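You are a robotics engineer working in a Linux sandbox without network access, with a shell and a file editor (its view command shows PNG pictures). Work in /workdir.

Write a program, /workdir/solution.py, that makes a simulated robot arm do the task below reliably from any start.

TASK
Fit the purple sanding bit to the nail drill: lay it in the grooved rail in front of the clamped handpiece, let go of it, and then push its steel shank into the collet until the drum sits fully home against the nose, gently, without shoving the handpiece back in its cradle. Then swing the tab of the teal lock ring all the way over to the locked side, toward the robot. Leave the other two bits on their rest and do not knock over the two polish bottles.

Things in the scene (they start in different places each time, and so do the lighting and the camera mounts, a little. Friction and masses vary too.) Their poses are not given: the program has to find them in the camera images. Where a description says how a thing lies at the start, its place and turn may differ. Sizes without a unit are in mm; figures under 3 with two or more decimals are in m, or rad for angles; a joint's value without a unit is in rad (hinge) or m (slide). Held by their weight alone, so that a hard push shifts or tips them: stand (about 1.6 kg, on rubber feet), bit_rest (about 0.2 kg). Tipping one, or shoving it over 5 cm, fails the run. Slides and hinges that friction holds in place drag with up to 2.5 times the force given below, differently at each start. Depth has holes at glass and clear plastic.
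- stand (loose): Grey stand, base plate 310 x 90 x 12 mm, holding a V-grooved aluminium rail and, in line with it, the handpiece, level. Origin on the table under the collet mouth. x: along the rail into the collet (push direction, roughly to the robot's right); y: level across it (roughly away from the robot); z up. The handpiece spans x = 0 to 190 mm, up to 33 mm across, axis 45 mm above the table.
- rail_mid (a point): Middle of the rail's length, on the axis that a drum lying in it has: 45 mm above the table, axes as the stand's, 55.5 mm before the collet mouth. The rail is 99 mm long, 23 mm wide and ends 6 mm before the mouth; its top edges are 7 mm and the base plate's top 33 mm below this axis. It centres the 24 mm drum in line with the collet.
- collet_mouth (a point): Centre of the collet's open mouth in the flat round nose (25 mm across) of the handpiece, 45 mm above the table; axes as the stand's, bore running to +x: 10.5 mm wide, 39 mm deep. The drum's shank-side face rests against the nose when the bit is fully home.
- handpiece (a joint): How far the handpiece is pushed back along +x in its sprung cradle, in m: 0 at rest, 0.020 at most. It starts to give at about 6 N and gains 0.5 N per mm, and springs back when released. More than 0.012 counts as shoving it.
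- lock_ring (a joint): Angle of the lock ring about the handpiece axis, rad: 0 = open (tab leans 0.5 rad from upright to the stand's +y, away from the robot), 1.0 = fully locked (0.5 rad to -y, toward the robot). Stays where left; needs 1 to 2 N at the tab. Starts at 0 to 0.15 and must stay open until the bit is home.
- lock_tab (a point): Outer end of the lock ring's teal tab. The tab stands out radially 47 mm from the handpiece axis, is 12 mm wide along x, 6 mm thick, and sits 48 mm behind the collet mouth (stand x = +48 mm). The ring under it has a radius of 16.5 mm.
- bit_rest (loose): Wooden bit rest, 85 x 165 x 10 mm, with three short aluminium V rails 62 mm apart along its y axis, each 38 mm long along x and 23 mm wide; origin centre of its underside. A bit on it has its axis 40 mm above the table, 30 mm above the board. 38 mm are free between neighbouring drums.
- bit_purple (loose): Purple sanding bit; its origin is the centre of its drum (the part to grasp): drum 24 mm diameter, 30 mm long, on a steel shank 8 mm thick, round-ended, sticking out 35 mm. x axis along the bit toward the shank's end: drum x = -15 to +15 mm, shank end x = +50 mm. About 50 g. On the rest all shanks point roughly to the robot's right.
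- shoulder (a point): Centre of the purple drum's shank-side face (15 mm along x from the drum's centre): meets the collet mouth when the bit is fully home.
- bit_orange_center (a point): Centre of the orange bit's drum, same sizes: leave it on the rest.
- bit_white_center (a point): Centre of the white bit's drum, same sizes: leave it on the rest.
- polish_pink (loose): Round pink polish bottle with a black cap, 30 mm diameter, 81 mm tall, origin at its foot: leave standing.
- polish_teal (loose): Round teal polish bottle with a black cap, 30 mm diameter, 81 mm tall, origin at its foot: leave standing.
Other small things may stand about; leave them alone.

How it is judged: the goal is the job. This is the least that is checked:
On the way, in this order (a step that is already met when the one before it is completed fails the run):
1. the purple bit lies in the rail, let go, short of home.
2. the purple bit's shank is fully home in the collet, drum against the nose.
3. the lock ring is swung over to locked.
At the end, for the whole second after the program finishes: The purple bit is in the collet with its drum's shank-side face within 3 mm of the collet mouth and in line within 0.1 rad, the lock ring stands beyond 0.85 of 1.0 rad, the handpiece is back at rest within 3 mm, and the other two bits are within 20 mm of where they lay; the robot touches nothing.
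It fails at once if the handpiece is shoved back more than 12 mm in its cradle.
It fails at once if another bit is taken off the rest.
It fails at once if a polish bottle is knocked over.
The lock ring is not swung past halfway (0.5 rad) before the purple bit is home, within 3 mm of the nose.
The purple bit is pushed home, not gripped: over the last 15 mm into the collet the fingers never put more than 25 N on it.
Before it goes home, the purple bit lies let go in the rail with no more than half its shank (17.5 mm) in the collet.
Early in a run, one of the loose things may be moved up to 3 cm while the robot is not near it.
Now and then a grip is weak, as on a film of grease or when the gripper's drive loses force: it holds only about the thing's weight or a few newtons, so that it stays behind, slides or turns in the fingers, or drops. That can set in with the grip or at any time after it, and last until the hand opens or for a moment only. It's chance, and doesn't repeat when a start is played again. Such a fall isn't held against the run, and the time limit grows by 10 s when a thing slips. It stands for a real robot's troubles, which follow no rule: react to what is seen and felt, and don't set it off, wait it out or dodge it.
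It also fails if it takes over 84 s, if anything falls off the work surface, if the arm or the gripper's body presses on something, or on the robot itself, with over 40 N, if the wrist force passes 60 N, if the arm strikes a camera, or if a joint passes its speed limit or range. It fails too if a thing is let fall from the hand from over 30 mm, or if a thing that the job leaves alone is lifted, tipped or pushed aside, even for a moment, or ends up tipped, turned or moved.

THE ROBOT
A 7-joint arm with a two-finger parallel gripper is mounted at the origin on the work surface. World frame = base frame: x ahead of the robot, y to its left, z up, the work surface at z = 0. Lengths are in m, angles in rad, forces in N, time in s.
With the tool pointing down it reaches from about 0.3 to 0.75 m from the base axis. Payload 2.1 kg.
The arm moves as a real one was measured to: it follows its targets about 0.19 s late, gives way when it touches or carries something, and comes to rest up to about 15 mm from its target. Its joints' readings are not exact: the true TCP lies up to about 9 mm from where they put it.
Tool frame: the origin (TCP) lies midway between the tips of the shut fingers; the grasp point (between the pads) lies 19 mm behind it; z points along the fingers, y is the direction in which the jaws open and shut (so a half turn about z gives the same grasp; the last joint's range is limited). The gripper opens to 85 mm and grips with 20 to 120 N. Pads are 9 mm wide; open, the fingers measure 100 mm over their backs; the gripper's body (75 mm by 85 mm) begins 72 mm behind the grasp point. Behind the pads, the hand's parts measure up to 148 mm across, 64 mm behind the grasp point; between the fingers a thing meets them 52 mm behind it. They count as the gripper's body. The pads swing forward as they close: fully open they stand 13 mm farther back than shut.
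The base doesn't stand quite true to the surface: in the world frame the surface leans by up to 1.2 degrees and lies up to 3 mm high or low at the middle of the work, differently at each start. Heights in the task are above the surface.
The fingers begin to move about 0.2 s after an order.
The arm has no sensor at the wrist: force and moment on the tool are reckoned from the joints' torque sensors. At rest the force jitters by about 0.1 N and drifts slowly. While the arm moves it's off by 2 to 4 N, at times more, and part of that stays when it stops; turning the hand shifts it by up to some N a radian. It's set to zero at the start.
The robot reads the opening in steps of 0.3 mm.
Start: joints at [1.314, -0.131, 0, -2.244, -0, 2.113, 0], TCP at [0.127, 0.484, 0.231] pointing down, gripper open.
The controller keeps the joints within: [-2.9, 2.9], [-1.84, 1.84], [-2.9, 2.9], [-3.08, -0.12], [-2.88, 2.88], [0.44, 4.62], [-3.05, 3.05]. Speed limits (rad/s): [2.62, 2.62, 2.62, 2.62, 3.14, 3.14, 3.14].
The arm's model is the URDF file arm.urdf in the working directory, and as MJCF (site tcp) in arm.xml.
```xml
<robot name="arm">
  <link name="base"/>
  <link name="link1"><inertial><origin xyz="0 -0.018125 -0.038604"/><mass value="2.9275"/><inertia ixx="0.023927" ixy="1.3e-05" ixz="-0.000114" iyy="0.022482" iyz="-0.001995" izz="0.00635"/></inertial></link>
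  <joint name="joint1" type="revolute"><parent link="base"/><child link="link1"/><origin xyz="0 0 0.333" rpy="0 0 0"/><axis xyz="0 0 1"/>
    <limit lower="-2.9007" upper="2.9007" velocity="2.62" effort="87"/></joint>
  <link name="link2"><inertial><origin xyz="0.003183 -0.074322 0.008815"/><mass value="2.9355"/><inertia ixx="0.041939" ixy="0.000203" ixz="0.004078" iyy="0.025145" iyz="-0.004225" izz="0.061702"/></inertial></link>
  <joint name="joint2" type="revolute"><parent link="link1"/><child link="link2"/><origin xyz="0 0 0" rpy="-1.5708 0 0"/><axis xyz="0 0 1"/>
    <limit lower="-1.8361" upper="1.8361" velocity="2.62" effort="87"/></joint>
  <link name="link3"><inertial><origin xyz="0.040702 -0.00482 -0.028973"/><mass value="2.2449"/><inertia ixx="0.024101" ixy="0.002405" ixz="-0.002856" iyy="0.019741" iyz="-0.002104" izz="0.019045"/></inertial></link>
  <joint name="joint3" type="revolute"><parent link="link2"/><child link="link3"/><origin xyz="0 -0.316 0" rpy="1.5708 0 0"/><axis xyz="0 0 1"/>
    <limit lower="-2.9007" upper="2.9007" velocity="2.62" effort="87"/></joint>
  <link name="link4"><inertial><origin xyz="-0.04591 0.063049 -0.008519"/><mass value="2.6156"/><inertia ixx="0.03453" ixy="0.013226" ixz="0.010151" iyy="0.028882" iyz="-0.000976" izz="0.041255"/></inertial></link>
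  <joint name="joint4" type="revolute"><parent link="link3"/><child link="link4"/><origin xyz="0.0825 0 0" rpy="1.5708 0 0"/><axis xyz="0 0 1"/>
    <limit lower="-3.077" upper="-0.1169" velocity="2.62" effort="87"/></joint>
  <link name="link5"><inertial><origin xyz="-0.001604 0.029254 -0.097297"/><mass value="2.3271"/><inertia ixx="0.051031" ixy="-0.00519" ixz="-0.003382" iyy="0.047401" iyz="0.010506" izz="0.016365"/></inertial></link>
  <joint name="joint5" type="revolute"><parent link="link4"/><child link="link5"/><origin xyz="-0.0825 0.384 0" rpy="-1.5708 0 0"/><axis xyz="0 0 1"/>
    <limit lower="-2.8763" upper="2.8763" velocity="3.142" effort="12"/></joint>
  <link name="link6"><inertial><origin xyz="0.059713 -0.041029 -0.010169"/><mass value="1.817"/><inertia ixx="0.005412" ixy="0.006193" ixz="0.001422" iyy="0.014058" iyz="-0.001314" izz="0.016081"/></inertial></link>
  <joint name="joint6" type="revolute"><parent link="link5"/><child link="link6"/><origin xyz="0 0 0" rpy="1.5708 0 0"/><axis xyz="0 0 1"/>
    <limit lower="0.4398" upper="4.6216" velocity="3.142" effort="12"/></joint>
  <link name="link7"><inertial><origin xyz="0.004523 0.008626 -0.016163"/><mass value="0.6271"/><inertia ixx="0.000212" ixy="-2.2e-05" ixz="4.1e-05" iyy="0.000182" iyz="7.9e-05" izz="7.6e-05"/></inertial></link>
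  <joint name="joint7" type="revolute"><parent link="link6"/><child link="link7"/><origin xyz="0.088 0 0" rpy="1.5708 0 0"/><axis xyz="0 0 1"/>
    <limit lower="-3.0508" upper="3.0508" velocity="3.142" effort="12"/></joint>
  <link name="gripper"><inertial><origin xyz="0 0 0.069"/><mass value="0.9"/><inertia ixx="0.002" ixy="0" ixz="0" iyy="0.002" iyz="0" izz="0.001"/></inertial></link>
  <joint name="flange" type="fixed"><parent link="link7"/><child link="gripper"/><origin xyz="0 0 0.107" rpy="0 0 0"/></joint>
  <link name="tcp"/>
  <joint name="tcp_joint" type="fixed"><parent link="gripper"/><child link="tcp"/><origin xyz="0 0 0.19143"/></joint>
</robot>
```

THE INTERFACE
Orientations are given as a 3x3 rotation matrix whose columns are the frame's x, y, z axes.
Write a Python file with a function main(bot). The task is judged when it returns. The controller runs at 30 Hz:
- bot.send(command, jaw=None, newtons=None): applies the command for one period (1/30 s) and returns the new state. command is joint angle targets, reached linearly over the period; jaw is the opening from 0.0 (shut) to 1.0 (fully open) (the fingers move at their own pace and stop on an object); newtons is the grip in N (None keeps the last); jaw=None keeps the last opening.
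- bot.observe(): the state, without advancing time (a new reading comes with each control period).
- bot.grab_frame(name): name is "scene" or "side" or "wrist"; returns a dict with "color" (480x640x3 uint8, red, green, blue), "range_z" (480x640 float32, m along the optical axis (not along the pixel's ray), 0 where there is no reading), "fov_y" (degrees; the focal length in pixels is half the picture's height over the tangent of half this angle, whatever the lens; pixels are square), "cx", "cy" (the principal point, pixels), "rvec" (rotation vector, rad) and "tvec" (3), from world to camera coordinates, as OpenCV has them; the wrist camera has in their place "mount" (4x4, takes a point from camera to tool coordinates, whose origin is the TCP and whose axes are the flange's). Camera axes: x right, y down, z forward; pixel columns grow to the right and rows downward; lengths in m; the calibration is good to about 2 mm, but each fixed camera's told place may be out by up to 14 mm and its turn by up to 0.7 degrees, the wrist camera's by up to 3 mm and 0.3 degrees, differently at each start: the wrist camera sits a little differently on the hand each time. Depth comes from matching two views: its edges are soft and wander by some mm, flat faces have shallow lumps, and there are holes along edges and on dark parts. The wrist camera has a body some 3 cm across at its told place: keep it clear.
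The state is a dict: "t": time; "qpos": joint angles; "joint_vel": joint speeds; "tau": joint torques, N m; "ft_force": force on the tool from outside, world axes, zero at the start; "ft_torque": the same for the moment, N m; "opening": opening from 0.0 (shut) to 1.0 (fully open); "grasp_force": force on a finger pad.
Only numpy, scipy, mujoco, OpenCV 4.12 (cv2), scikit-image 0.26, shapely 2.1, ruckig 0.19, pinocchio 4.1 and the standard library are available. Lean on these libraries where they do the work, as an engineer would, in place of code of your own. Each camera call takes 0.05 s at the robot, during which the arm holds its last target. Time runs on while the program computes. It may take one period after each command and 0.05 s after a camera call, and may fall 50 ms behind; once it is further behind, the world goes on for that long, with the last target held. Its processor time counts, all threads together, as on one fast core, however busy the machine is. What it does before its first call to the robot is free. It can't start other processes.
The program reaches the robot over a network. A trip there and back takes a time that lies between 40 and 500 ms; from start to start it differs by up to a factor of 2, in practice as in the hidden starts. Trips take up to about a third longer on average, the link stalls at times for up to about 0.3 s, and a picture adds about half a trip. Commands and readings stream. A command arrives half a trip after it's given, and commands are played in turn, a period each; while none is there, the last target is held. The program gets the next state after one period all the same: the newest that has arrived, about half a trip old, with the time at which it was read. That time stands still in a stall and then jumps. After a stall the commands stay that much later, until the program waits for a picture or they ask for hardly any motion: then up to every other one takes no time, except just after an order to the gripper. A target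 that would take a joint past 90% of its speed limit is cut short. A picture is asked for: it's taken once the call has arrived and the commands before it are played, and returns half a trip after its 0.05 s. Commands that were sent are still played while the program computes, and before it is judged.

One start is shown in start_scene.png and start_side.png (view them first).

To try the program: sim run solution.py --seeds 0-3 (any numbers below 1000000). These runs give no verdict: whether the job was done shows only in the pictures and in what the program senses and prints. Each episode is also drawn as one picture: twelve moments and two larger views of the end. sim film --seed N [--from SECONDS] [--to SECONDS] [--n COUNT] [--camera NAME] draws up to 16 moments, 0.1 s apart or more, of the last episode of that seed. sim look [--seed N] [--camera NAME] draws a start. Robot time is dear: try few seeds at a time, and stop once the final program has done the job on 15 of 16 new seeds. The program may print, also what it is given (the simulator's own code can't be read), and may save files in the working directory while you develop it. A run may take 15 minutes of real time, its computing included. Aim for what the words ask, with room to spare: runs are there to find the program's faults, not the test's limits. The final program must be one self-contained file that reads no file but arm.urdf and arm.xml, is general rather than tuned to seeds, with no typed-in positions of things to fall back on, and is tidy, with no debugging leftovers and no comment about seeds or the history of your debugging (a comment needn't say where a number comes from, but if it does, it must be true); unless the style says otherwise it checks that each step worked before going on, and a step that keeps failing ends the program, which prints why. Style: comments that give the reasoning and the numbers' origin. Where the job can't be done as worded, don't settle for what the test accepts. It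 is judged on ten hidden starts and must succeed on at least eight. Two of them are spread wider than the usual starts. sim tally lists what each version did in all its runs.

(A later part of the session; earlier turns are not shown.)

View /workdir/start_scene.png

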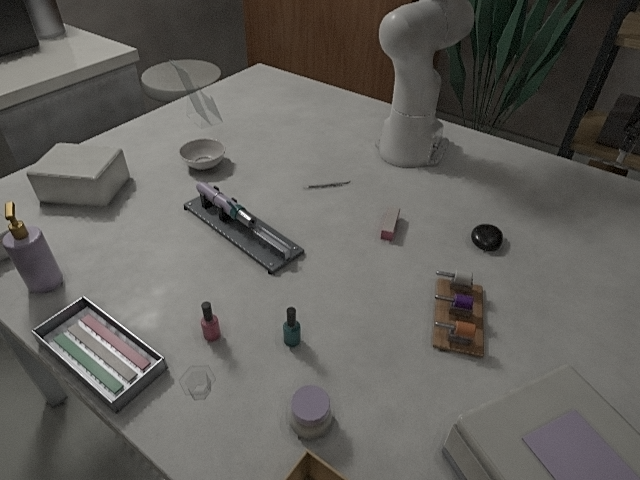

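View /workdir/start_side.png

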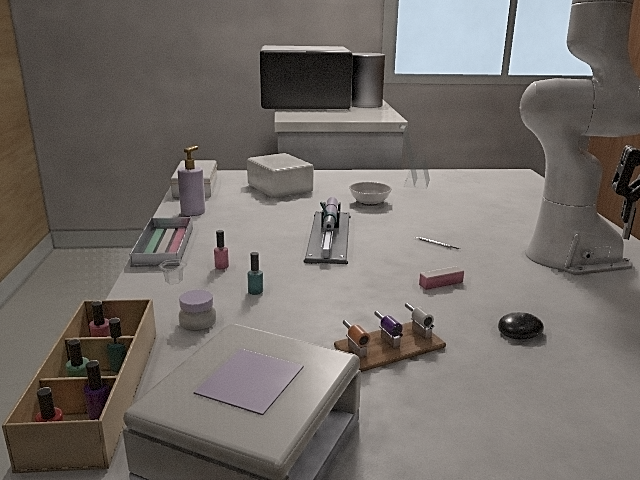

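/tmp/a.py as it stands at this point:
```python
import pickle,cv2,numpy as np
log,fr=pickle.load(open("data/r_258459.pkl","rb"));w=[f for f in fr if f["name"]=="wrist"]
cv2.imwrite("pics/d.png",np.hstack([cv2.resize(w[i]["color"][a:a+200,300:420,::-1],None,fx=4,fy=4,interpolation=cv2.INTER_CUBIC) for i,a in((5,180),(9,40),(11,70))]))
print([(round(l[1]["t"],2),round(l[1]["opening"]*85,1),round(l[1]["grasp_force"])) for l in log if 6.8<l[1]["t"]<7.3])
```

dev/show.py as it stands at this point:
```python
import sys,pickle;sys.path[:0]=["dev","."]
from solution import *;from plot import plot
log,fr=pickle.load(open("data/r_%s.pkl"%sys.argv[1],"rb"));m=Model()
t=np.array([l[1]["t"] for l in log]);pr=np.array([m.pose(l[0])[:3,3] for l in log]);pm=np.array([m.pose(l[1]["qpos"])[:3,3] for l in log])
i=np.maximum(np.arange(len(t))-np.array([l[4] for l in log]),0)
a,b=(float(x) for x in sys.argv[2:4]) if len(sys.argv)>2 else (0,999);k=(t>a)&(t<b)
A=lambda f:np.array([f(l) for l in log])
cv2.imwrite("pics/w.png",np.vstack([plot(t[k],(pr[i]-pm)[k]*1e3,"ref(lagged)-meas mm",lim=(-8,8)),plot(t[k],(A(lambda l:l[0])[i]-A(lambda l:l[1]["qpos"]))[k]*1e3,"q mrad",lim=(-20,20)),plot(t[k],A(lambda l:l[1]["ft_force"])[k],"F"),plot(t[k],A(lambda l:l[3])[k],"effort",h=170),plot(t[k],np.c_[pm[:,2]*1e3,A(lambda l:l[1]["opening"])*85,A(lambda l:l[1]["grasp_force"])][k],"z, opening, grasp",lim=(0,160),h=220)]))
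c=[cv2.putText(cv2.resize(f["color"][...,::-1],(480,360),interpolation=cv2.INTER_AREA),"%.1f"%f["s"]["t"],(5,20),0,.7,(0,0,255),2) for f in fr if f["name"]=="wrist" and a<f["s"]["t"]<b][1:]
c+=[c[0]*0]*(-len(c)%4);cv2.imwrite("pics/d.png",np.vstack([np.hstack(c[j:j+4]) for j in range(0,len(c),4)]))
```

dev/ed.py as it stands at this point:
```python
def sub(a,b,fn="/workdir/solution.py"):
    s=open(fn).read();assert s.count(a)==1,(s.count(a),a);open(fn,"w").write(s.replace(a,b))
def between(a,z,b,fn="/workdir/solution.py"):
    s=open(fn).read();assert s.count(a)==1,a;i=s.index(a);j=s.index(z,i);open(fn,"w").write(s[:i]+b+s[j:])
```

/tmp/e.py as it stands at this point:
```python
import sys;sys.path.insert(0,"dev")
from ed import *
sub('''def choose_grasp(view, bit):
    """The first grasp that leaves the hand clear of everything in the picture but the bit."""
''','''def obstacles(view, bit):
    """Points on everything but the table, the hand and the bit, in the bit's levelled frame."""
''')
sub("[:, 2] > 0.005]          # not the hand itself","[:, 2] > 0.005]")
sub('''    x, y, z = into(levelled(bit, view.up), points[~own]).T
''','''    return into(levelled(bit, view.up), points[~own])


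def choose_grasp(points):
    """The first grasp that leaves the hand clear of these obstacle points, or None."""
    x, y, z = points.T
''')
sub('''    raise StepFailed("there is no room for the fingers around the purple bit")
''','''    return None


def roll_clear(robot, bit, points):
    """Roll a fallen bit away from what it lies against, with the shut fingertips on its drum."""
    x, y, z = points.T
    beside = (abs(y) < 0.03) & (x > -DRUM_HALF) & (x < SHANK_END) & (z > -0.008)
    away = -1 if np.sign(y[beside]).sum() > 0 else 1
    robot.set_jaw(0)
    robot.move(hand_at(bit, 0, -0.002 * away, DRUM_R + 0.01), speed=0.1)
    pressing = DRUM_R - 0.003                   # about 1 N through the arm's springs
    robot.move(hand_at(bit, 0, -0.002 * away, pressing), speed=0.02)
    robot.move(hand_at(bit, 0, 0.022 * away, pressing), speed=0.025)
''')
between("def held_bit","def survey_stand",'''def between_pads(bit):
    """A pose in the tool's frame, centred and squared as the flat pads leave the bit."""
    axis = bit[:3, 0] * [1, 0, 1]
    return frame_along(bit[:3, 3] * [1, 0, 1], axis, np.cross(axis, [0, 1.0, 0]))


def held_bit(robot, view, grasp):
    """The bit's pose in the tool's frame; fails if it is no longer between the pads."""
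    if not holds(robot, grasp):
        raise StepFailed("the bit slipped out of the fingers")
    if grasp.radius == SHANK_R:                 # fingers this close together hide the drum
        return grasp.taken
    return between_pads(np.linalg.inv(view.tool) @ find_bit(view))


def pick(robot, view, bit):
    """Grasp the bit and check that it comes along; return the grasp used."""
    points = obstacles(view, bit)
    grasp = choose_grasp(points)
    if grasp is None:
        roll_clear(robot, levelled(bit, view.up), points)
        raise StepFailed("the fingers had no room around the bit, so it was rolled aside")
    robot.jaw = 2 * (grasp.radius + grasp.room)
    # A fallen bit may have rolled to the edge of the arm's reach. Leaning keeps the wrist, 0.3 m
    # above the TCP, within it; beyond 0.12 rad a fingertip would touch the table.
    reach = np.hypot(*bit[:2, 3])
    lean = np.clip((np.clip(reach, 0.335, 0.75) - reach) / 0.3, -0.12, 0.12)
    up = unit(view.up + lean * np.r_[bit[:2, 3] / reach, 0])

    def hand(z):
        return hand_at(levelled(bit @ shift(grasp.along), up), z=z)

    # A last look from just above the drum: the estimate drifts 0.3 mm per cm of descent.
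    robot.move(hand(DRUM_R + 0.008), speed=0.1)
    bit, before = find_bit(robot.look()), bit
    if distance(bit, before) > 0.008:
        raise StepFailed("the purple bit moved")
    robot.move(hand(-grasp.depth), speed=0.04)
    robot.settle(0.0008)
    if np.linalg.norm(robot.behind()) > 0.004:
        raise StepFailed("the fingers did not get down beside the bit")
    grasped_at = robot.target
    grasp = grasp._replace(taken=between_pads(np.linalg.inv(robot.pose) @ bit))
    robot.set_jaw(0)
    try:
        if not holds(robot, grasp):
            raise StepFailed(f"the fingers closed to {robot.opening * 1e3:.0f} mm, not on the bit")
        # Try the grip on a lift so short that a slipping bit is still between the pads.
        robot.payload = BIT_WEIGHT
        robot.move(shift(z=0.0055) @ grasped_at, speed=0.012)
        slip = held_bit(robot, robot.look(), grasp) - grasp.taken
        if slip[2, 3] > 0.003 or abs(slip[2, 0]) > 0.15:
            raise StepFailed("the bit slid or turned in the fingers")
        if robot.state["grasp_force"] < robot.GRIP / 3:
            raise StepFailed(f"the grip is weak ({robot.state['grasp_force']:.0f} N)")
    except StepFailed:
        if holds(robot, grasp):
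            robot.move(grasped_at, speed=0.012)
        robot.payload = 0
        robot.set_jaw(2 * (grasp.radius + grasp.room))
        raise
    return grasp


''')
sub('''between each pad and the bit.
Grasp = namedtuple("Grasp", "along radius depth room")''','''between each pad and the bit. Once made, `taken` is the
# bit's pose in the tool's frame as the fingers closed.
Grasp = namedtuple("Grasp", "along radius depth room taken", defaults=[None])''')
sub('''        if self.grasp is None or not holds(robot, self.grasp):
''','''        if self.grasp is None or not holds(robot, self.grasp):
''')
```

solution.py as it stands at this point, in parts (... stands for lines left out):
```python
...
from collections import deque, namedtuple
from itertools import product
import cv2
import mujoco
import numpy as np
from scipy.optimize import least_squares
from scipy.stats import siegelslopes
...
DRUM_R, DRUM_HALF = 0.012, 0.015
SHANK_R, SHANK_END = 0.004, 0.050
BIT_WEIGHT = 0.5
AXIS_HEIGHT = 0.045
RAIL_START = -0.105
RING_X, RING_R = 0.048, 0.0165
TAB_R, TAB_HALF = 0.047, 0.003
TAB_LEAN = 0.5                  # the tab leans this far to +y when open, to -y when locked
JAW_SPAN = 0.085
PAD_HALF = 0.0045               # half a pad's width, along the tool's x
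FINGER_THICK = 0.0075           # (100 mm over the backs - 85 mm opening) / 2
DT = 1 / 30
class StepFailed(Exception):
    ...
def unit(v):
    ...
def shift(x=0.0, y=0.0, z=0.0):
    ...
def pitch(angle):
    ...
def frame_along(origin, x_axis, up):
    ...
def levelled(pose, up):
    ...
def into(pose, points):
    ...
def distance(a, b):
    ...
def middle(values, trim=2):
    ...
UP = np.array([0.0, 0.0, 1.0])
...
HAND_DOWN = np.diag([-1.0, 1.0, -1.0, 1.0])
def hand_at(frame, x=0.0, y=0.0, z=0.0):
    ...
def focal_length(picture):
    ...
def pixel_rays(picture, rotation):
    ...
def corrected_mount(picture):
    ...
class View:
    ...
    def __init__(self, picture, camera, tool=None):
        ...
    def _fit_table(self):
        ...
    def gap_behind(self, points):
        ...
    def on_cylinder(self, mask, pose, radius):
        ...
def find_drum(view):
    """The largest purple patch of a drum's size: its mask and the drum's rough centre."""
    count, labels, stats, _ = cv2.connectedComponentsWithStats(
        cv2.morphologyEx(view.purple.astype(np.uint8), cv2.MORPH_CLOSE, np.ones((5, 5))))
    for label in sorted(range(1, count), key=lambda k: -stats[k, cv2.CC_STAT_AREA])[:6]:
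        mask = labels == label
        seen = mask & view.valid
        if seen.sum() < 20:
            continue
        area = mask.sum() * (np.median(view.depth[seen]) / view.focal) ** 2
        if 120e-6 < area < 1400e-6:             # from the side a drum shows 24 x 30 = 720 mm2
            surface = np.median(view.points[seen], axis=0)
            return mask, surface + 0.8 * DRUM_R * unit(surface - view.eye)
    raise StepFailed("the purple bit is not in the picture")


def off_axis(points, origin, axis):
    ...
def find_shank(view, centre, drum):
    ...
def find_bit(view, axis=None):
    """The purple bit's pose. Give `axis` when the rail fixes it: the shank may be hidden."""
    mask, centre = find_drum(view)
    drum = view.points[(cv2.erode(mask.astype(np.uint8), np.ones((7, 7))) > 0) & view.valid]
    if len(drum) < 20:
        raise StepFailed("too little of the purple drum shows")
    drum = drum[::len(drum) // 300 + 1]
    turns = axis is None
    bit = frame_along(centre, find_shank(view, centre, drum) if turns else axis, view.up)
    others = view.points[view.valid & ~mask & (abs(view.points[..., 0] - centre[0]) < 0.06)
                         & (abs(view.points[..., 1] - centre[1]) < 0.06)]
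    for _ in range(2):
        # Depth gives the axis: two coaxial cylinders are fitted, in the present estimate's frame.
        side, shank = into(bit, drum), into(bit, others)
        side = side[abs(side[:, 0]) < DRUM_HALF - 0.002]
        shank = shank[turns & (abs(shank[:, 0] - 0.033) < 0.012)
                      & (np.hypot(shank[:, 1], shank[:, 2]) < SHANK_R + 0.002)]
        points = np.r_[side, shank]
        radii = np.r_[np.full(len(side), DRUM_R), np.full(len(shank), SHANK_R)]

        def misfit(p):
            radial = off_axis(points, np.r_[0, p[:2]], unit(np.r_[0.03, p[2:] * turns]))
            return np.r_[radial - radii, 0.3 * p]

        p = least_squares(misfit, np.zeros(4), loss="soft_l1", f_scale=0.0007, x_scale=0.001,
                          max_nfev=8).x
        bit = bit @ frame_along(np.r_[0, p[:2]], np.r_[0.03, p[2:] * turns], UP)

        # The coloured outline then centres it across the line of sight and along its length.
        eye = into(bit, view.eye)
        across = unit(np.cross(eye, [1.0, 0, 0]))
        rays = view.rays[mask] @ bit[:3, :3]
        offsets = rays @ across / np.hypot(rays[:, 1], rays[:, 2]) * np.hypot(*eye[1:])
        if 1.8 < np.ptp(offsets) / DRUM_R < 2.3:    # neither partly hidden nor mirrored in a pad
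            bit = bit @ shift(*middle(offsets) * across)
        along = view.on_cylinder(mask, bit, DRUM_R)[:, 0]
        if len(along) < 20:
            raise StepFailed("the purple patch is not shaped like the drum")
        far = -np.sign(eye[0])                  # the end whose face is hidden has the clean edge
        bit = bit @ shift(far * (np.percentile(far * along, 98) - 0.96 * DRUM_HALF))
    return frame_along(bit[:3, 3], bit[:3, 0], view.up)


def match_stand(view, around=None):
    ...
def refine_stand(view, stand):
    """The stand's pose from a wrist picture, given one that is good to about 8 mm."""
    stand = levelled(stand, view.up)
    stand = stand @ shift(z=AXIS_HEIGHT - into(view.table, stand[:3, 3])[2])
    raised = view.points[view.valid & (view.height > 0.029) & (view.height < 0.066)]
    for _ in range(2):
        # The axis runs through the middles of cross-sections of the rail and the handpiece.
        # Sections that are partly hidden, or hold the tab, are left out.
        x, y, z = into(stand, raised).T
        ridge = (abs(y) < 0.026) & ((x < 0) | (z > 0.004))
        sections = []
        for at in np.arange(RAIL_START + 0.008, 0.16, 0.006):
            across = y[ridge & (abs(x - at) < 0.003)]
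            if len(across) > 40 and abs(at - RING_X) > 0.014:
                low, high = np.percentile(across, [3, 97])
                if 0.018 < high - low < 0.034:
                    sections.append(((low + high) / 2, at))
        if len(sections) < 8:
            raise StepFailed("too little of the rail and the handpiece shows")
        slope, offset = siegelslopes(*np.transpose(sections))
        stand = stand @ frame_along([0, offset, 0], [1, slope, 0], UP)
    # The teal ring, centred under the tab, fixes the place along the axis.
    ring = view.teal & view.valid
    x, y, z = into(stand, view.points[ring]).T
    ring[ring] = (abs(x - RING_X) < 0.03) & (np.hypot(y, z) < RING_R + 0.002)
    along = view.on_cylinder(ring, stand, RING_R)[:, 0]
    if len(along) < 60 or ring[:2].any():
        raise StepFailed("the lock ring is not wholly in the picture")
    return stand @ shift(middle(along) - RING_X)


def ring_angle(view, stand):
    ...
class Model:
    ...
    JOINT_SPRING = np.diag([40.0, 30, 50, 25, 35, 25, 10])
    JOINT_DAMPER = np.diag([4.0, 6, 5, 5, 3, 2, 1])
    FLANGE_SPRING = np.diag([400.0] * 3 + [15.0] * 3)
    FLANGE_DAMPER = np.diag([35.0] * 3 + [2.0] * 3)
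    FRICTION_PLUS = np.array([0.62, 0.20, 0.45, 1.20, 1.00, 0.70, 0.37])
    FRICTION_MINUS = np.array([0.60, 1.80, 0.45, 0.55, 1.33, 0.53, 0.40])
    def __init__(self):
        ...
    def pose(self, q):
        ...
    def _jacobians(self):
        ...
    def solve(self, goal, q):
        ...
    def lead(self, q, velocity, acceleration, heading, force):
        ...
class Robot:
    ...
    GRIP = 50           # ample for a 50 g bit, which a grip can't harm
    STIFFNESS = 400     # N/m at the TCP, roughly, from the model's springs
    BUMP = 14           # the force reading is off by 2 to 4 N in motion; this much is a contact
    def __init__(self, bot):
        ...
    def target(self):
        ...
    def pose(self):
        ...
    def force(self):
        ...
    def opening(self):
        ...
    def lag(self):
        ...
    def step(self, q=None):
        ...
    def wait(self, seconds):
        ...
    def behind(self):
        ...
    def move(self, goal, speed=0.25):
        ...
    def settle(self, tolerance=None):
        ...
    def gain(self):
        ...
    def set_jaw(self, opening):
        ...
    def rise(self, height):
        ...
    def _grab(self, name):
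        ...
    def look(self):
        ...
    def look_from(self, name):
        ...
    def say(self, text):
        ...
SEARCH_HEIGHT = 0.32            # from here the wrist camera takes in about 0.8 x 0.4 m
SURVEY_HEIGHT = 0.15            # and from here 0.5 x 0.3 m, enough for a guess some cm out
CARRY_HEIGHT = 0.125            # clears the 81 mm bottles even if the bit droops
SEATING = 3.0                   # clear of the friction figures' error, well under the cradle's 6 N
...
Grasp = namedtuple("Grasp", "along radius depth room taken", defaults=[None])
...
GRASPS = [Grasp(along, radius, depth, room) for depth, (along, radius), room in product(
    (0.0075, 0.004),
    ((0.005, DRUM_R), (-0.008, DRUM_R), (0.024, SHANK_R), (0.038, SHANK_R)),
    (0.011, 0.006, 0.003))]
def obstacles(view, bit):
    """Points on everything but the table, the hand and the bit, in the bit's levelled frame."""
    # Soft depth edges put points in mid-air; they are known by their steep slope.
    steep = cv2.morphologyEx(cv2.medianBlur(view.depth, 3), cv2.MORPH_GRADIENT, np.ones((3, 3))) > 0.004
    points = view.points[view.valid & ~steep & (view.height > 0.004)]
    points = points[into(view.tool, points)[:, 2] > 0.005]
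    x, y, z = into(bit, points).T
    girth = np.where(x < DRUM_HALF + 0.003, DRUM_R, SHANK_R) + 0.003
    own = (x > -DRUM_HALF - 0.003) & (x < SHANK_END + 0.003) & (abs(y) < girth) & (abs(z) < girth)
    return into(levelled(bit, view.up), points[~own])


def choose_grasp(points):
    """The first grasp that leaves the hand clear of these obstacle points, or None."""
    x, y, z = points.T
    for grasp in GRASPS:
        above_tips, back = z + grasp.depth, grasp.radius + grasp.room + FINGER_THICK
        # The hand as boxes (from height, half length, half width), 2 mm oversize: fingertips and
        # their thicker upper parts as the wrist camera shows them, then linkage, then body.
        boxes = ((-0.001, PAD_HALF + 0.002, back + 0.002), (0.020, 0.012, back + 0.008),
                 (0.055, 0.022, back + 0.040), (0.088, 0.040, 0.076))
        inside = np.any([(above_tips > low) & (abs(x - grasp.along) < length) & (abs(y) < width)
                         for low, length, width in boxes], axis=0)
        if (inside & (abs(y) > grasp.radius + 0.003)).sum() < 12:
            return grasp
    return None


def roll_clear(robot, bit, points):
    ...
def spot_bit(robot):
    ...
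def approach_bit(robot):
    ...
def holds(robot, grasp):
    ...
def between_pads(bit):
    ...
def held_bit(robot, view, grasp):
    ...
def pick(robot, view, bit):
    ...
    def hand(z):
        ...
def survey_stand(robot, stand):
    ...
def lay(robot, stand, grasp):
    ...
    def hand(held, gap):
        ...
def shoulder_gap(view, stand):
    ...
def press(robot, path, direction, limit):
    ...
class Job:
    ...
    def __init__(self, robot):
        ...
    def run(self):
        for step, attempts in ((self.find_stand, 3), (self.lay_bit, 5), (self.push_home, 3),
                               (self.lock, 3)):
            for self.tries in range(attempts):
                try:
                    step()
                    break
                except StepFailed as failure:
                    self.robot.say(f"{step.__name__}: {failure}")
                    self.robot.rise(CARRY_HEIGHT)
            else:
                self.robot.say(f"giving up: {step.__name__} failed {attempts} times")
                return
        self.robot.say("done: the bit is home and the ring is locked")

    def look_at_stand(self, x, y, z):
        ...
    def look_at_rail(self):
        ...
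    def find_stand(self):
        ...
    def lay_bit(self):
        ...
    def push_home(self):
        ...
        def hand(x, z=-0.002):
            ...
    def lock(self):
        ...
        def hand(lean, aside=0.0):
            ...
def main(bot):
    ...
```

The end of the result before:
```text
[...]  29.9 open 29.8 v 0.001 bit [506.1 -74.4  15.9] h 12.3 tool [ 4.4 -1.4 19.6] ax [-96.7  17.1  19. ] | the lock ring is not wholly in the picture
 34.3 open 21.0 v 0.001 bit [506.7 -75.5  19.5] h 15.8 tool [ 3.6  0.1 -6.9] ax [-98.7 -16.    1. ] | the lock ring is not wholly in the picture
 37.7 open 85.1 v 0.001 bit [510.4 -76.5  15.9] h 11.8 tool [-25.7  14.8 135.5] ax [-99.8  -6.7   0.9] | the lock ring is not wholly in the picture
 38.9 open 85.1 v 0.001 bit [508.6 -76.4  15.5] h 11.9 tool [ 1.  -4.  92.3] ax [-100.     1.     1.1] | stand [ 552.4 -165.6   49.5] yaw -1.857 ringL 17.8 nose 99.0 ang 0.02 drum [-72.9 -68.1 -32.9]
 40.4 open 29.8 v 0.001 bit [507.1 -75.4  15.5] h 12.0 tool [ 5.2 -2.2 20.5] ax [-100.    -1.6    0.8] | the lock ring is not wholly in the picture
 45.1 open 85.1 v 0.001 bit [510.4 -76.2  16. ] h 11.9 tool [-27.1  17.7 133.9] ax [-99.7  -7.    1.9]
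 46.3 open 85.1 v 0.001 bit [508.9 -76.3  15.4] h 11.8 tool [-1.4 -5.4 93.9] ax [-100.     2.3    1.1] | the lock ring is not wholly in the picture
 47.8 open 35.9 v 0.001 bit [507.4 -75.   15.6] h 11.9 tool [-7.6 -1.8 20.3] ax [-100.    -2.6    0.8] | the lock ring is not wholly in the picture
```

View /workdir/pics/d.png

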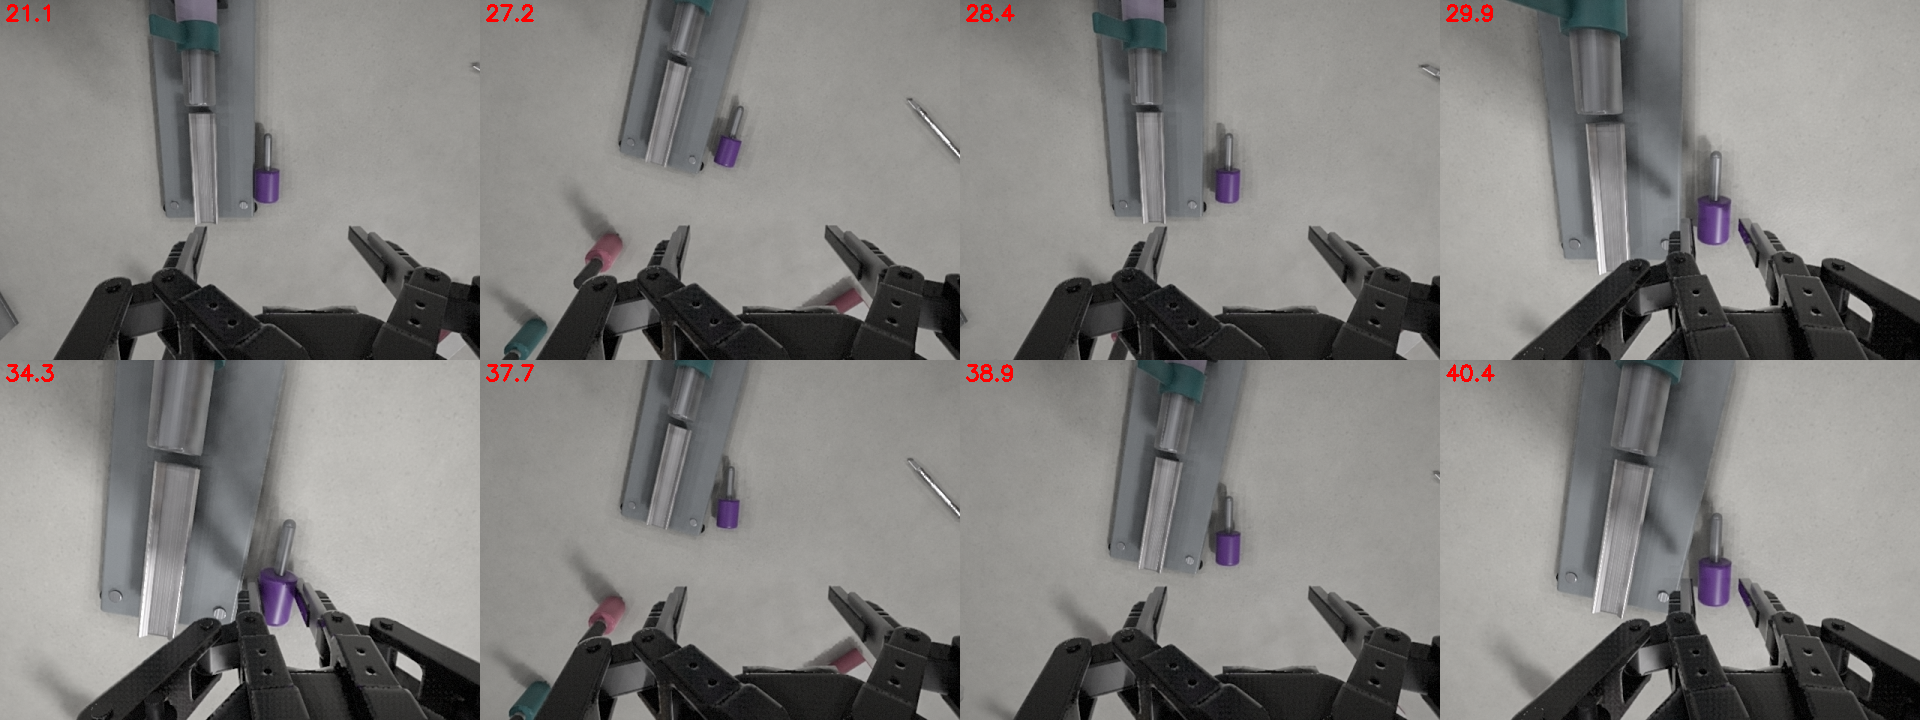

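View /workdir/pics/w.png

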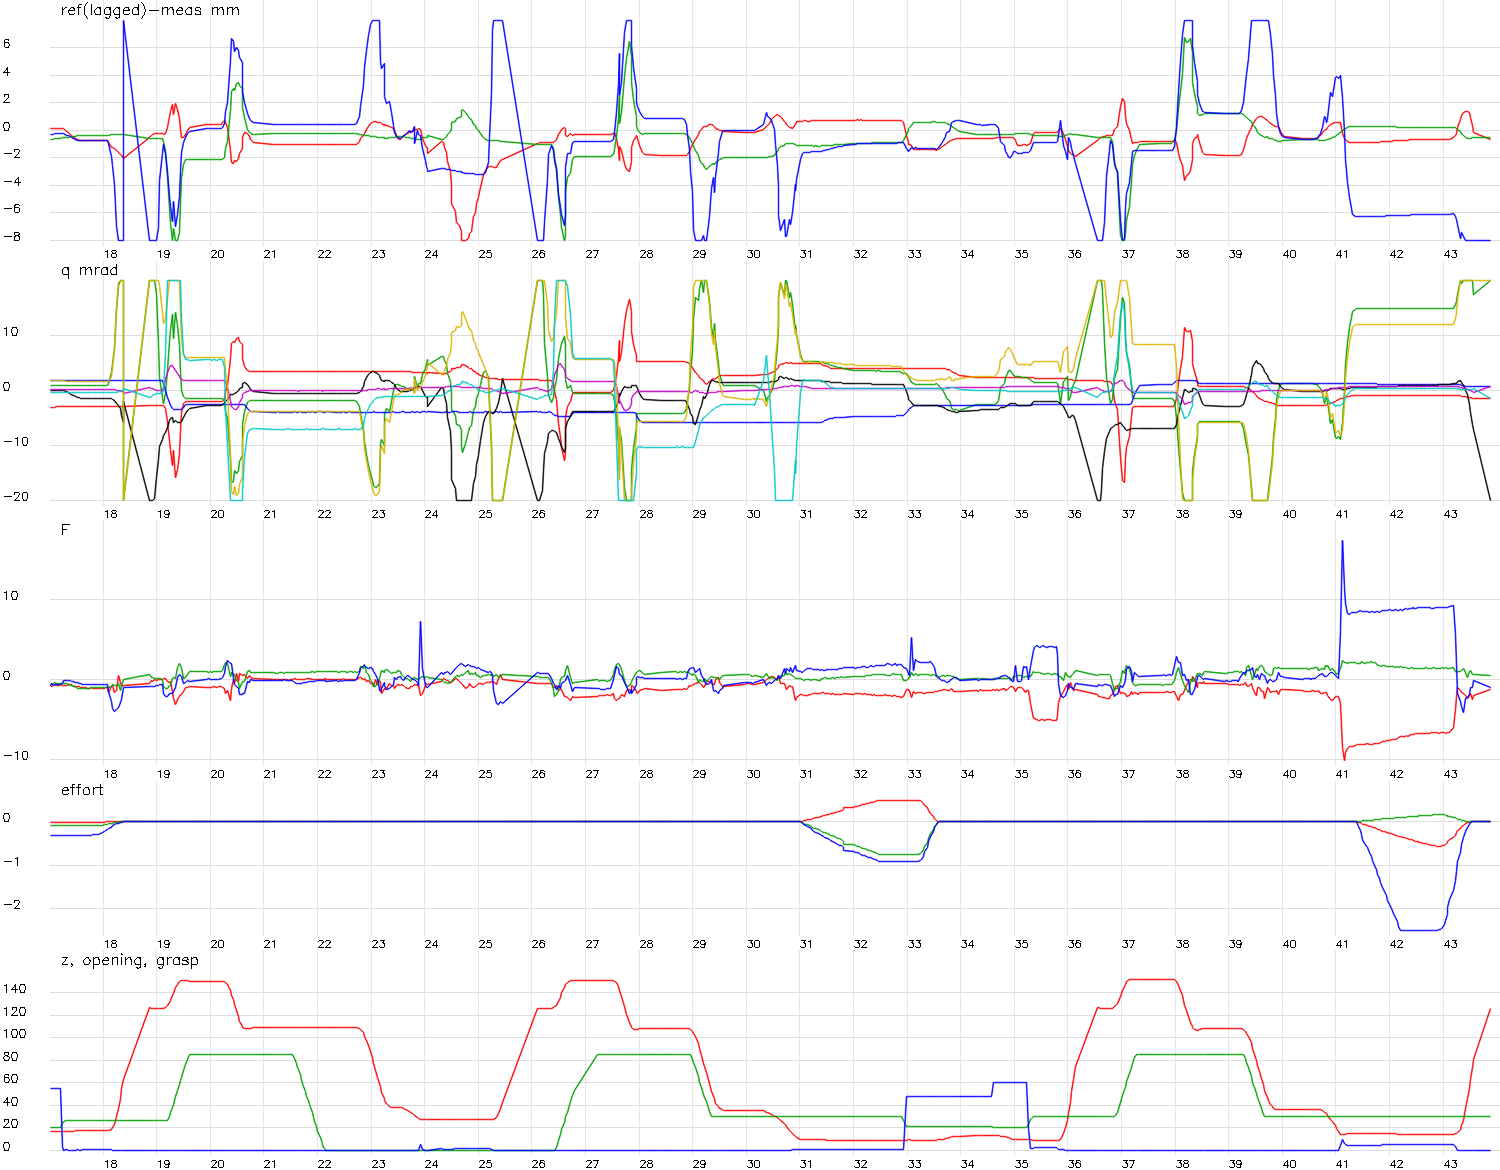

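```bash
cd /workdir; cat > /tmp/a.py <<'E'
import sys,pickle,glob;sys.path[:0]=["dev","."]
import solution as S
from solution import *
np.set_printoptions(precision=1,suppress=True,linewidth=190)
M=Model();fs=S.find_shank;last={}
def f2(v,c,d):a=fs(v,c,d);last.update(a=a,c=c);return a
S.find_shank=f2
for fn in glob.glob("data/r_*"):
  log,fr=pickle.load(open(fn,"rb"));m=corrected_mount(fr[0]);o=[]
  for f in fr[1:]:
    if f["name"]!="wrist":continue
    T=M.pose(f["s"]["qpos"]);v=View(f,T@m,T)
    try:b=find_bit(v)
    except StepFailed:continue
    o.append("%.0f:%.0f/%.0f/%.0f"%(f["s"]["t"],100*last["a"]@v.up,100*b[:3,0]@v.up,1e3*np.linalg.norm(last["c"]-b[:3,3])))
    if "276260" in fn and 28<f["s"]["t"]<41:print(f["s"]["t"],last["a"]@T[:3,:3]*100,into(T,last["c"])*1e3,b[:3,0]@T[:3,:3]*100,into(T,b[:3,3])*1e3)
  print(fn,*o)
E
python /tmp/a.py; python dev/show.py 276260 4 12
```

View /workdir/pics/w.png

```text
data/r_245842.pkl 4:-0/1/2 5:-0/-1/3 6:-10/-0/3 9:-10/0/2 12:-11/-1/3 14:-11/-1/3 17:-1/-0/3 19:-11/-1/2 27:19/22/2 37:19/22/3
data/r_258459.pkl 3:-9/-1/3 4:-10/-0/3 5:-9/-1/5 8:-10/-0/4 11:-11/-1/3 12:-11/-1/3 16:-1/-0/2 17:-1/-0/2 23:19/20/2 31:19/21/3
28.4167 [-99.1  -9.9   8.8] [ 0.4 -3.4 91.4] [-100.     0.3    0.9] [-1.5 -3.5 92.6]
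29.8917 [-98.1   3.3  19.2] [ 5.8 -0.5 18.6] [-96.7  17.1  19. ] [ 4.4 -1.4 19.6]
34.275 [-97.4 -20.7   9.3] [ 2.6 -0.5 -9. ] [-98.7 -16.    1. ] [ 3.6  0.1 -6.9]
37.6833 [-99.6  -9.4  -0. ] [-24.4  14.8 134.7] [-99.8  -6.7   0.9] [-25.7  14.8 135.5]
38.8833 [-99.4   4.2   9.8] [ 2.9 -3.7 91. ] [-100.     1.     1.1] [ 1.  -4.  92.3]
40.35 [-99.  -10.7   9.6] [ 7.5 -1.7 18.9] [-100.    -1.6    0.8] [ 5.2 -2.2 20.5]
data/r_276260.pkl 4:1/-1/1 5:-9/-1/2 6:-9/-0/2 10:-9/-1/3 14:-10/-0/3 20:1/-2/1 21:-9/-1/2 27:-9/-2/1 28:-9/-1/2 30:-19/-19/2 34:-9/-1/2 38:0/-1/2 39:-10/-1/2 40:-9/-1/3 45:-10/-2/1 46:-10/-1/2 48:-9/-1/3
data/r_294109.pkl 4:-8/-1/1 5:-8/-1/2 7:-8/-0/2 10:-8/-0/3 13:-10/0/3 15:-9/-0/3 19:-9/-1/3 20:-9/-1/3 28:10/16/2 39:10/14/2
data/r_316594.pkl 3:-8/-1/2 4:-8/-0/2 5:-8/0/2 9:-8/-0/3 11:-8/0/2 13:-8/-1/1 15:-8/-1/2 17:-8/-0/3 20:-8/0/3 23:-9/1/2 25:-8/-0/2 28:-9/-1/2 29:-9/-1/2 36:11/15/2 46:11/15/2
data/r_284501.pkl 3:1/-1/1 5:-9/-1/2 6:-9/-1/2 10:-9/0/3 14:-8/-3/0 16:-9/-3/1 17:-9/-1/2 18:-9/4/4 30:-8/-0/2 31:-8/-0/2 40:11/15/2 50:21/23/3
data/r_294587.pkl 4:-10/-1/2 5:0/-1/2 6:-10/-0/3 10:-10/-0/3 13:-10/0/3 15:-10/-0/3 19:0/-0/2 20:0/-1/2 28:19/20/2 38:19/21/3
data/r_272042.pkl 3:1/-0/2 5:-9/-1/3 6:-9/0/2 10:-9/0/3 16:-0/-1/2 18:-10/-2/2 19:0/-0/2 23:-10/-0/3 26:-11/-1/3 28:-11/0/3 31:-1/0/2 32:-11/-1/2 40:19/21/2 51:19/22/3
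```

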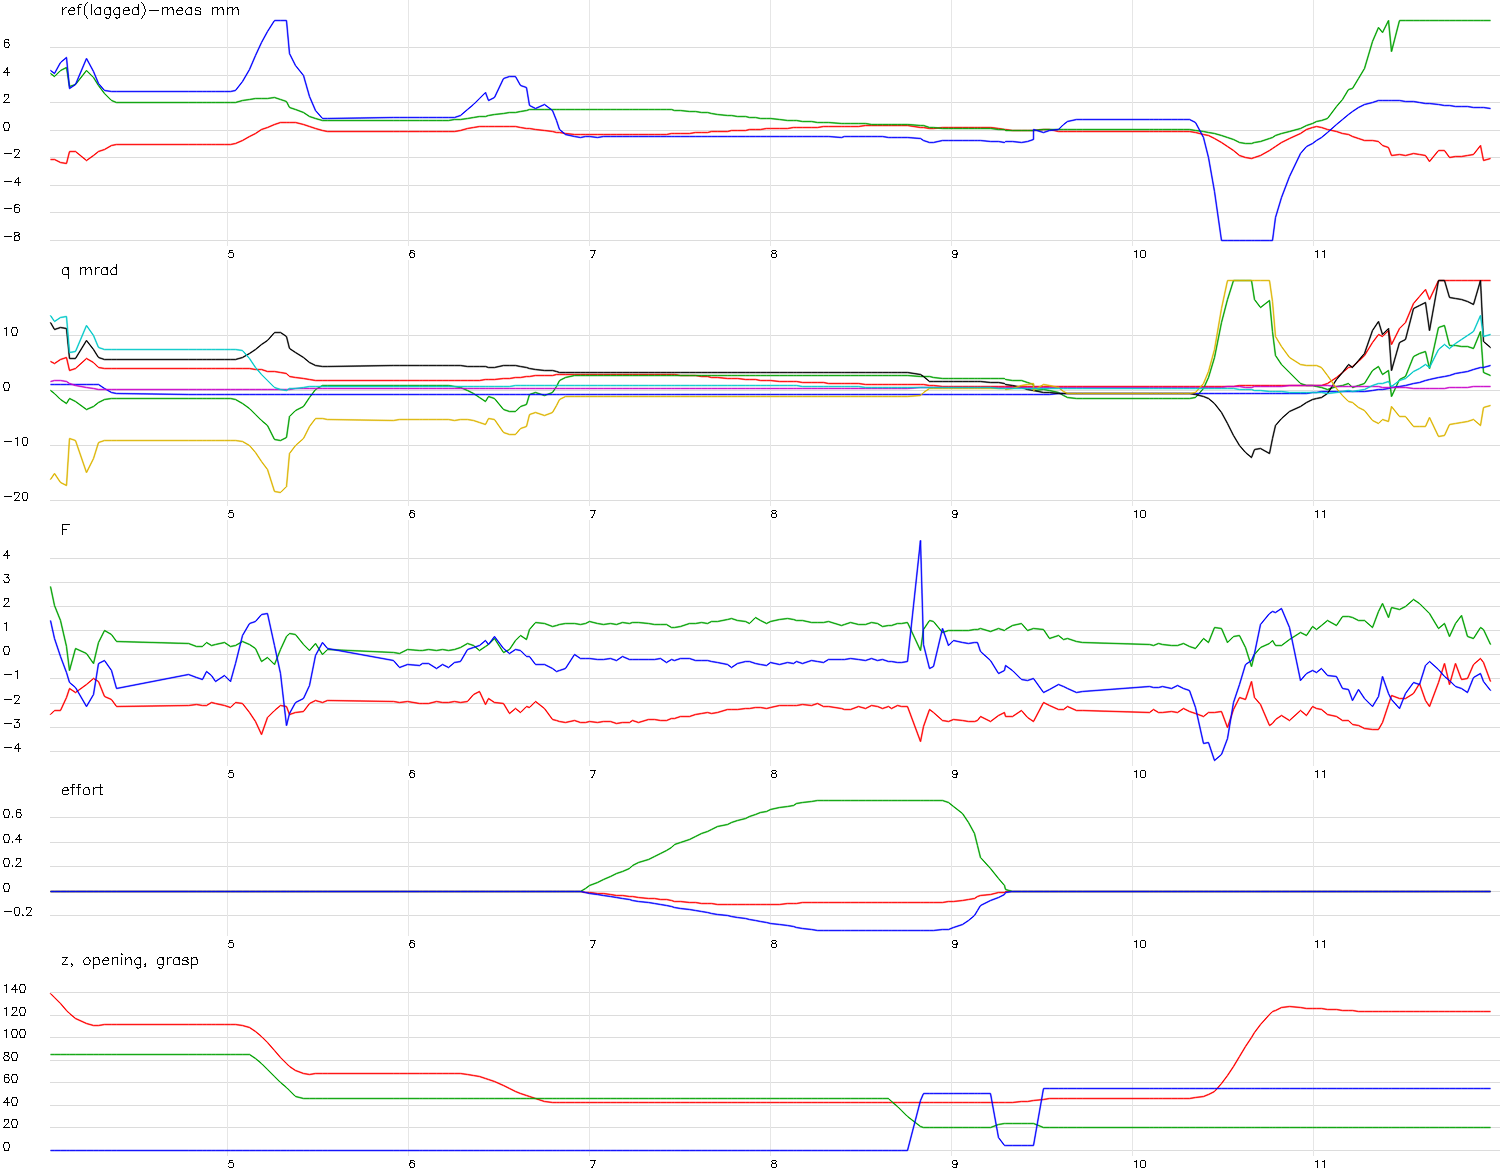

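```bash
cd /workdir; cat > /tmp/e.py <<'E'
import sys;sys.path.insert(0,"dev")
from ed import *
sub("surface + 0.8 * DRUM_R * unit","surface + 0.95 * DRUM_R * unit")
sub('''    for _ in range(2):
        # Depth gives the axis''','''    for slack in (0.004, 0.002, 0.002):
        # Depth gives the axis''')
sub('''        shank = shank[turns & (abs(shank[:, 0] - 0.033) < 0.012)
                      & (np.hypot(shank[:, 1], shank[:, 2]) < SHANK_R + 0.002)]
''','''        facing = shank[:, 1:] @ unit(into(bit, view.eye)[1:]) > -0.001    # not what lies beneath
        shank = shank[turns & facing & (abs(shank[:, 0] - 0.033) < 0.012)
                      & (np.hypot(shank[:, 1], shank[:, 2]) < SHANK_R + slack)]
''')
between("        above_tips, back =","        if (inside &",'''        # The hand's half length and half width by height above the tips, 2 mm oversize: fingers,
        # tapered as the wrist camera shows them, then the linkage, then the body.
        above_tips, back = z + grasp.depth, grasp.radius + grasp.room + FINGER_THICK + 0.002
        heights = (0, 0.022, 0.050, 0.056, 0.085, 0.090)
        length = np.interp(above_tips, heights, (PAD_HALF + 0.002, 0.012, 0.012, 0.022, 0.022, 0.040))
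        width = back + np.interp(above_tips, heights, (0, 0.007, 0.007, 0.020, 0.045, 0.045))
        inside = (above_tips > -0.001) & (abs(x - grasp.along) < length) & (abs(y) < width)
''')
sub('''    robot.move(hand(-grasp.depth), speed=0.04)
    robot.settle(0.0008)
    if np.linalg.norm(robot.behind()) > 0.004:
        raise StepFailed("the fingers did not get down beside the bit")
''','''    robot.move(hand(-grasp.depth), speed=0.03)
    robot.settle(0.001)
    if np.linalg.norm(robot.behind()) > 0.003:
        robot.move(hand(DRUM_R + 0.015), speed=0.05)
        make_room()
''')
sub('''    grasp = choose_grasp(points)
    if grasp is None:
        roll_clear(robot, levelled(bit, view.up), points)
        raise StepFailed("the fingers had no room around the bit, so it was rolled aside")
''','''
    def make_room():
        if into(view.table, bit[:3, 3])[2] < 0.03:      # lower than any rail holds it: it has fallen
            roll_clear(robot, levelled(bit, view.up), points)

    grasp = choose_grasp(points)
    if grasp is None:
        make_room()
        raise StepFailed("the fingers had no room around the bit")
''')
sub('''        make_room()
    grasped_at''','''        make_room()
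        raise StepFailed("the fingers did not get down beside the bit")
    grasped_at''')
sub("slip[2, 3] > 0.003","slip[2, 3] > 0.0022")
sub("(self.lay_bit, 5)","(self.lay_bit, 6)")
E
python /tmp/e.py; python /tmp/a.py
cat > /tmp/b.py <<'E'
import sys,pickle,glob;sys.path[:0]=["dev","."]
from solution import *
M=Model()
for fn in glob.glob("data/r_*"):
  log,fr=pickle.load(open(fn,"rb"));m=corrected_mount(fr[0]);o=[]
  for f in fr[1:]:
    if f["name"]!="wrist" or f["s"]["opening"]<.9:continue
    T=M.pose(f["s"]["qpos"]);v=View(f,T@m,T)
    if T[2,3]<.13:g=choose_grasp(obstacles(v,find_bit(v)));o.append((round(f["s"]["t"]),g and tuple(g)[:4]))
  print(fn,o)
E
python /tmp/b.py
```

```text
data/r_245842.pkl 4:-0/1/2 5:-0/-1/3 6:-0/-0/3 9:-0/0/1 12:-1/-1/3 14:-1/-1/2 17:-1/-0/3 19:-1/-0/2 27:19/23/3 37:19/22/3
data/r_258459.pkl 3:1/-1/3 4:0/0/3 5:0/-0/5 8:0/-0/4 11:-1/-1/3 12:-1/-1/2 16:-1/-0/2 17:-1/-0/2 23:19/22/3 31:19/22/3
28.4167 [-100.    -2.8   -1. ] [ 0.9 -3.6 93.2] [-100.     0.4   -0.1] [-1.6 -3.5 92.6]
29.8917 [-99.9  -3.1  -0.8] [ 6.5 -0.7 20.3] [-100.    -1.1   -0.2] [ 3.8 -1.7 20.1]
34.275 [-99.1 -13.7  -0.5] [ 3.3 -0.8 -7.3] [-98.7 -16.1   0.9] [ 3.5  0.1 -6.9]
37.6833 [-100.    -2.4   -0.1] [-24.1  14.8 136.4] [-99.8  -6.3   0.8] [-25.7  14.8 135.5]
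38.8833 [-100.    -2.5   -0.4] [ 3.4 -3.9 92.7] [-100.     1.     0.7] [ 1.  -4.  92.3]
40.35 [-99.9  -3.5  -0.2] [ 8.2 -1.9 20.5] [-100.    -1.6    0.5] [ 5.2 -2.2 20.5]
data/r_276260.pkl 4:1/-1/2 5:1/-0/2 6:1/-0/2 10:1/-1/2 14:0/-0/2 20:1/-2/2 21:1/-1/3 27:1/-1/2 28:1/-0/3 30:1/0/3 34:1/-1/1 38:0/-1/2 39:0/-1/2 40:0/-0/3 45:0/-1/2 46:0/-1/2 48:0/-0/3
data/r_294109.pkl 4:2/-1/2 5:2/-1/3 7:2/0/3 10:2/0/2 13:1/0/2 15:1/-0/2 19:1/-1/3 20:1/-1/3 28:20/22/3 39:20/22/4
data/r_316594.pkl 3:2/-0/2 4:2/-0/3 5:2/0/2 9:2/0/2 11:2/1/2 13:2/-0/1 15:2/-1/2 17:2/0/3 20:-8/0/2 23:1/1/1 25:1/-0/1 28:1/-1/2 29:2/-0/2 36:21/22/3 46:11/18/3
data/r_284501.pkl 3:1/-1/2 5:1/-0/2 6:1/-0/3 10:1/0/2 14:2/-3/1 16:2/-0/2 17:2/-0/2 18:-9/4/3 30:2/0/2 31:2/-0/2 40:22/22/3 50:22/22/4
data/r_294587.pkl 4:0/-0/2 5:0/-1/2 6:0/-0/3 10:-0/-0/2 13:-0/0/2 15:0/-0/2 19:0/-0/2 20:0/-1/2 28:19/22/3 38:19/23/4
data/r_272042.pkl 3:1/-0/2 5:1/-1/3 6:1/0/2 10:1/0/2 16:-0/-0/2 18:0/-1/2 19:0/-0/2 23:0/-0/3 26:-1/-1/4 28:-1/0/3 31:-1/0/3 32:-1/0/3 40:19/22/3 51:19/23/4
data/r_245842.pkl [(5, (0.005, 0.012, 0.0075, 0.011))]
data/r_258459.pkl [(4, (0.005, 0.012, 0.0075, 0.011))]
data/r_276260.pkl [(5, (0.005, 0.012, 0.0075, 0.011)), (21, None), (28, (0.024, 0.004, 0.0075, 0.006)), (39, (-0.008, 0.012, 0.0075, 0.003)), (46, (-0.008, 0.012, 0.004, 0.003))]
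data/r_294109.pkl [(5, (0.005, 0.012, 0.0075, 0.011))]
data/r_316594.pkl [(4, (0.005, 0.012, 0.0075, 0.011)), (15, (0.005, 0.012, 0.0075, 0.011))]
data/r_284501.pkl [(5, (0.005, 0.012, 0.0075, 0.011)), (17, (0.024, 0.004, 0.0075, 0.003))]
data/r_294587.pkl [(5, (0.005, 0.012, 0.0075, 0.011))]
data/r_272042.pkl [(5, (0.005, 0.012, 0.0075, 0.011)), (18, (-0.008, 0.012, 0.004, 0.003))]
```

```bash
cd /workdir; cat > /tmp/c.py <<'E'
import sys,pickle,glob,inspect;sys.path[:0]=["dev","."]
import solution as S
from solution import *
src=inspect.getsource(choose_grasp).replace("        if (inside &","        k=inside & (abs(y) > grasp.radius + 0.003);return int(k.sum()),(points[k][:2]*1e3).round().tolist()\n        if (inside &");exec(src)
M=Model()
for fn in glob.glob("data/r_*"):
  log,fr=pickle.load(open(fn,"rb"));m=corrected_mount(fr[0]);o=[]
  for f in fr[1:]:
    if f["name"]!="wrist" or f["s"]["opening"]<.9:continue
    T=M.pose(f["s"]["qpos"]);v=View(f,T@m,T)
    if T[2,3]<.13:o.append((round(f["s"]["t"]),choose_grasp(obstacles(v,find_bit(v)))))
  print(fn,o)
E
python /tmp/c.py; cat > /tmp/e.py <<'E'
import sys;sys.path.insert(0,"dev")
from ed import *
between("    steep = cv2.morph","    points = points[into",'''    smooth = cv2.medianBlur(view.depth, 3)
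    steep = ((cv2.morphologyEx(smooth, cv2.MORPH_GRADIENT, np.ones((3, 3))) > 0.004)
             | (abs(view.depth - smooth) > 0.003))
    points = view.points[view.valid & ~steep & (view.height > 0.004)]
''')
between("def between_pads","def held_bit",'''def between_pads(bit):
    """A bit's pose in the tool's frame, centred by the pads and with its y axis along theirs."""
    axis = bit[:3, 0]
    return frame_along(bit[:3, 3] * [1, 0, 1], axis, np.cross(axis, [0, 1.0, 0]))


''')
E
python /tmp/e.py; echo; python /tmp/c.py; python /tmp/b.py
```

```text
data/r_245842.pkl [(5, (0, []))]
data/r_258459.pkl [(4, (0, []))]
data/r_276260.pkl [(5, (0, [])), (21, (636, [[13.0, 34.0, 1.0], [14.0, 34.0, 2.0]])), (28, (335, [[13.0, 35.0, 0.0], [13.0, 34.0, -0.0]])), (39, (326, [[13.0, 35.0, -0.0], [13.0, 34.0, -1.0]])), (46, (350, [[13.0, 35.0, -0.0], [14.0, 34.0, 2.0]]))]
data/r_294109.pkl [(5, (0, []))]
data/r_316594.pkl [(4, (0, [])), (15, (0, []))]
data/r_284501.pkl [(5, (0, [])), (17, (455, [[17.0, 26.0, 30.0], [17.0, 25.0, 30.0]]))]
data/r_294587.pkl [(5, (0, []))]
data/r_272042.pkl [(5, (0, [])), (18, (647, [[17.0, -16.0, 13.0], [17.0, -17.0, 13.0]]))]

data/r_245842.pkl [(5, (0, []))]
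data/r_258459.pkl [(4, (0, []))]
data/r_276260.pkl [(5, (0, [])), (21, (636, [[13.0, 34.0, 1.0], [14.0, 34.0, 2.0]])), (28, (335, [[13.0, 35.0, 0.0], [13.0, 34.0, -0.0]])), (39, (326, [[13.0, 35.0, -0.0], [13.0, 34.0, -1.0]])), (46, (349, [[13.0, 35.0, -0.0], [14.0, 34.0, 2.0]]))]
data/r_294109.pkl [(5, (0, []))]
data/r_316594.pkl [(4, (0, [])), (15, (0, []))]
data/r_284501.pkl [(5, (0, [])), (17, (455, [[17.0, 26.0, 30.0], [17.0, 25.0, 30.0]]))]
data/r_294587.pkl [(5, (0, []))]
data/r_272042.pkl [(5, (0, [])), (18, (646, [[17.0, -16.0, 13.0], [17.0, -17.0, 13.0]]))]
data/r_245842.pkl [(5, (0.005, 0.012, 0.0075, 0.011))]
data/r_258459.pkl [(4, (0.005, 0.012, 0.0075, 0.011))]
data/r_276260.pkl [(5, (0.005, 0.012, 0.0075, 0.011)), (21, None), (28, (0.024, 0.004, 0.0075, 0.006)), (39, (-0.008, 0.012, 0.0075, 0.003)), (46, (-0.008, 0.012, 0.004, 0.003))]
data/r_294109.pkl [(5, (0.005, 0.012, 0.0075, 0.011))]
data/r_316594.pkl [(4, (0.005, 0.012, 0.0075, 0.011)), (15, (0.005, 0.012, 0.0075, 0.011))]
data/r_284501.pkl [(5, (0.005, 0.012, 0.0075, 0.011)), (17, (0.024, 0.004, 0.0075, 0.003))]
data/r_294587.pkl [(5, (0.005, 0.012, 0.0075, 0.011))]
data/r_272042.pkl [(5, (0.005, 0.012, 0.0075, 0.011)), (18, (-0.008, 0.012, 0.004, 0.003))]
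```

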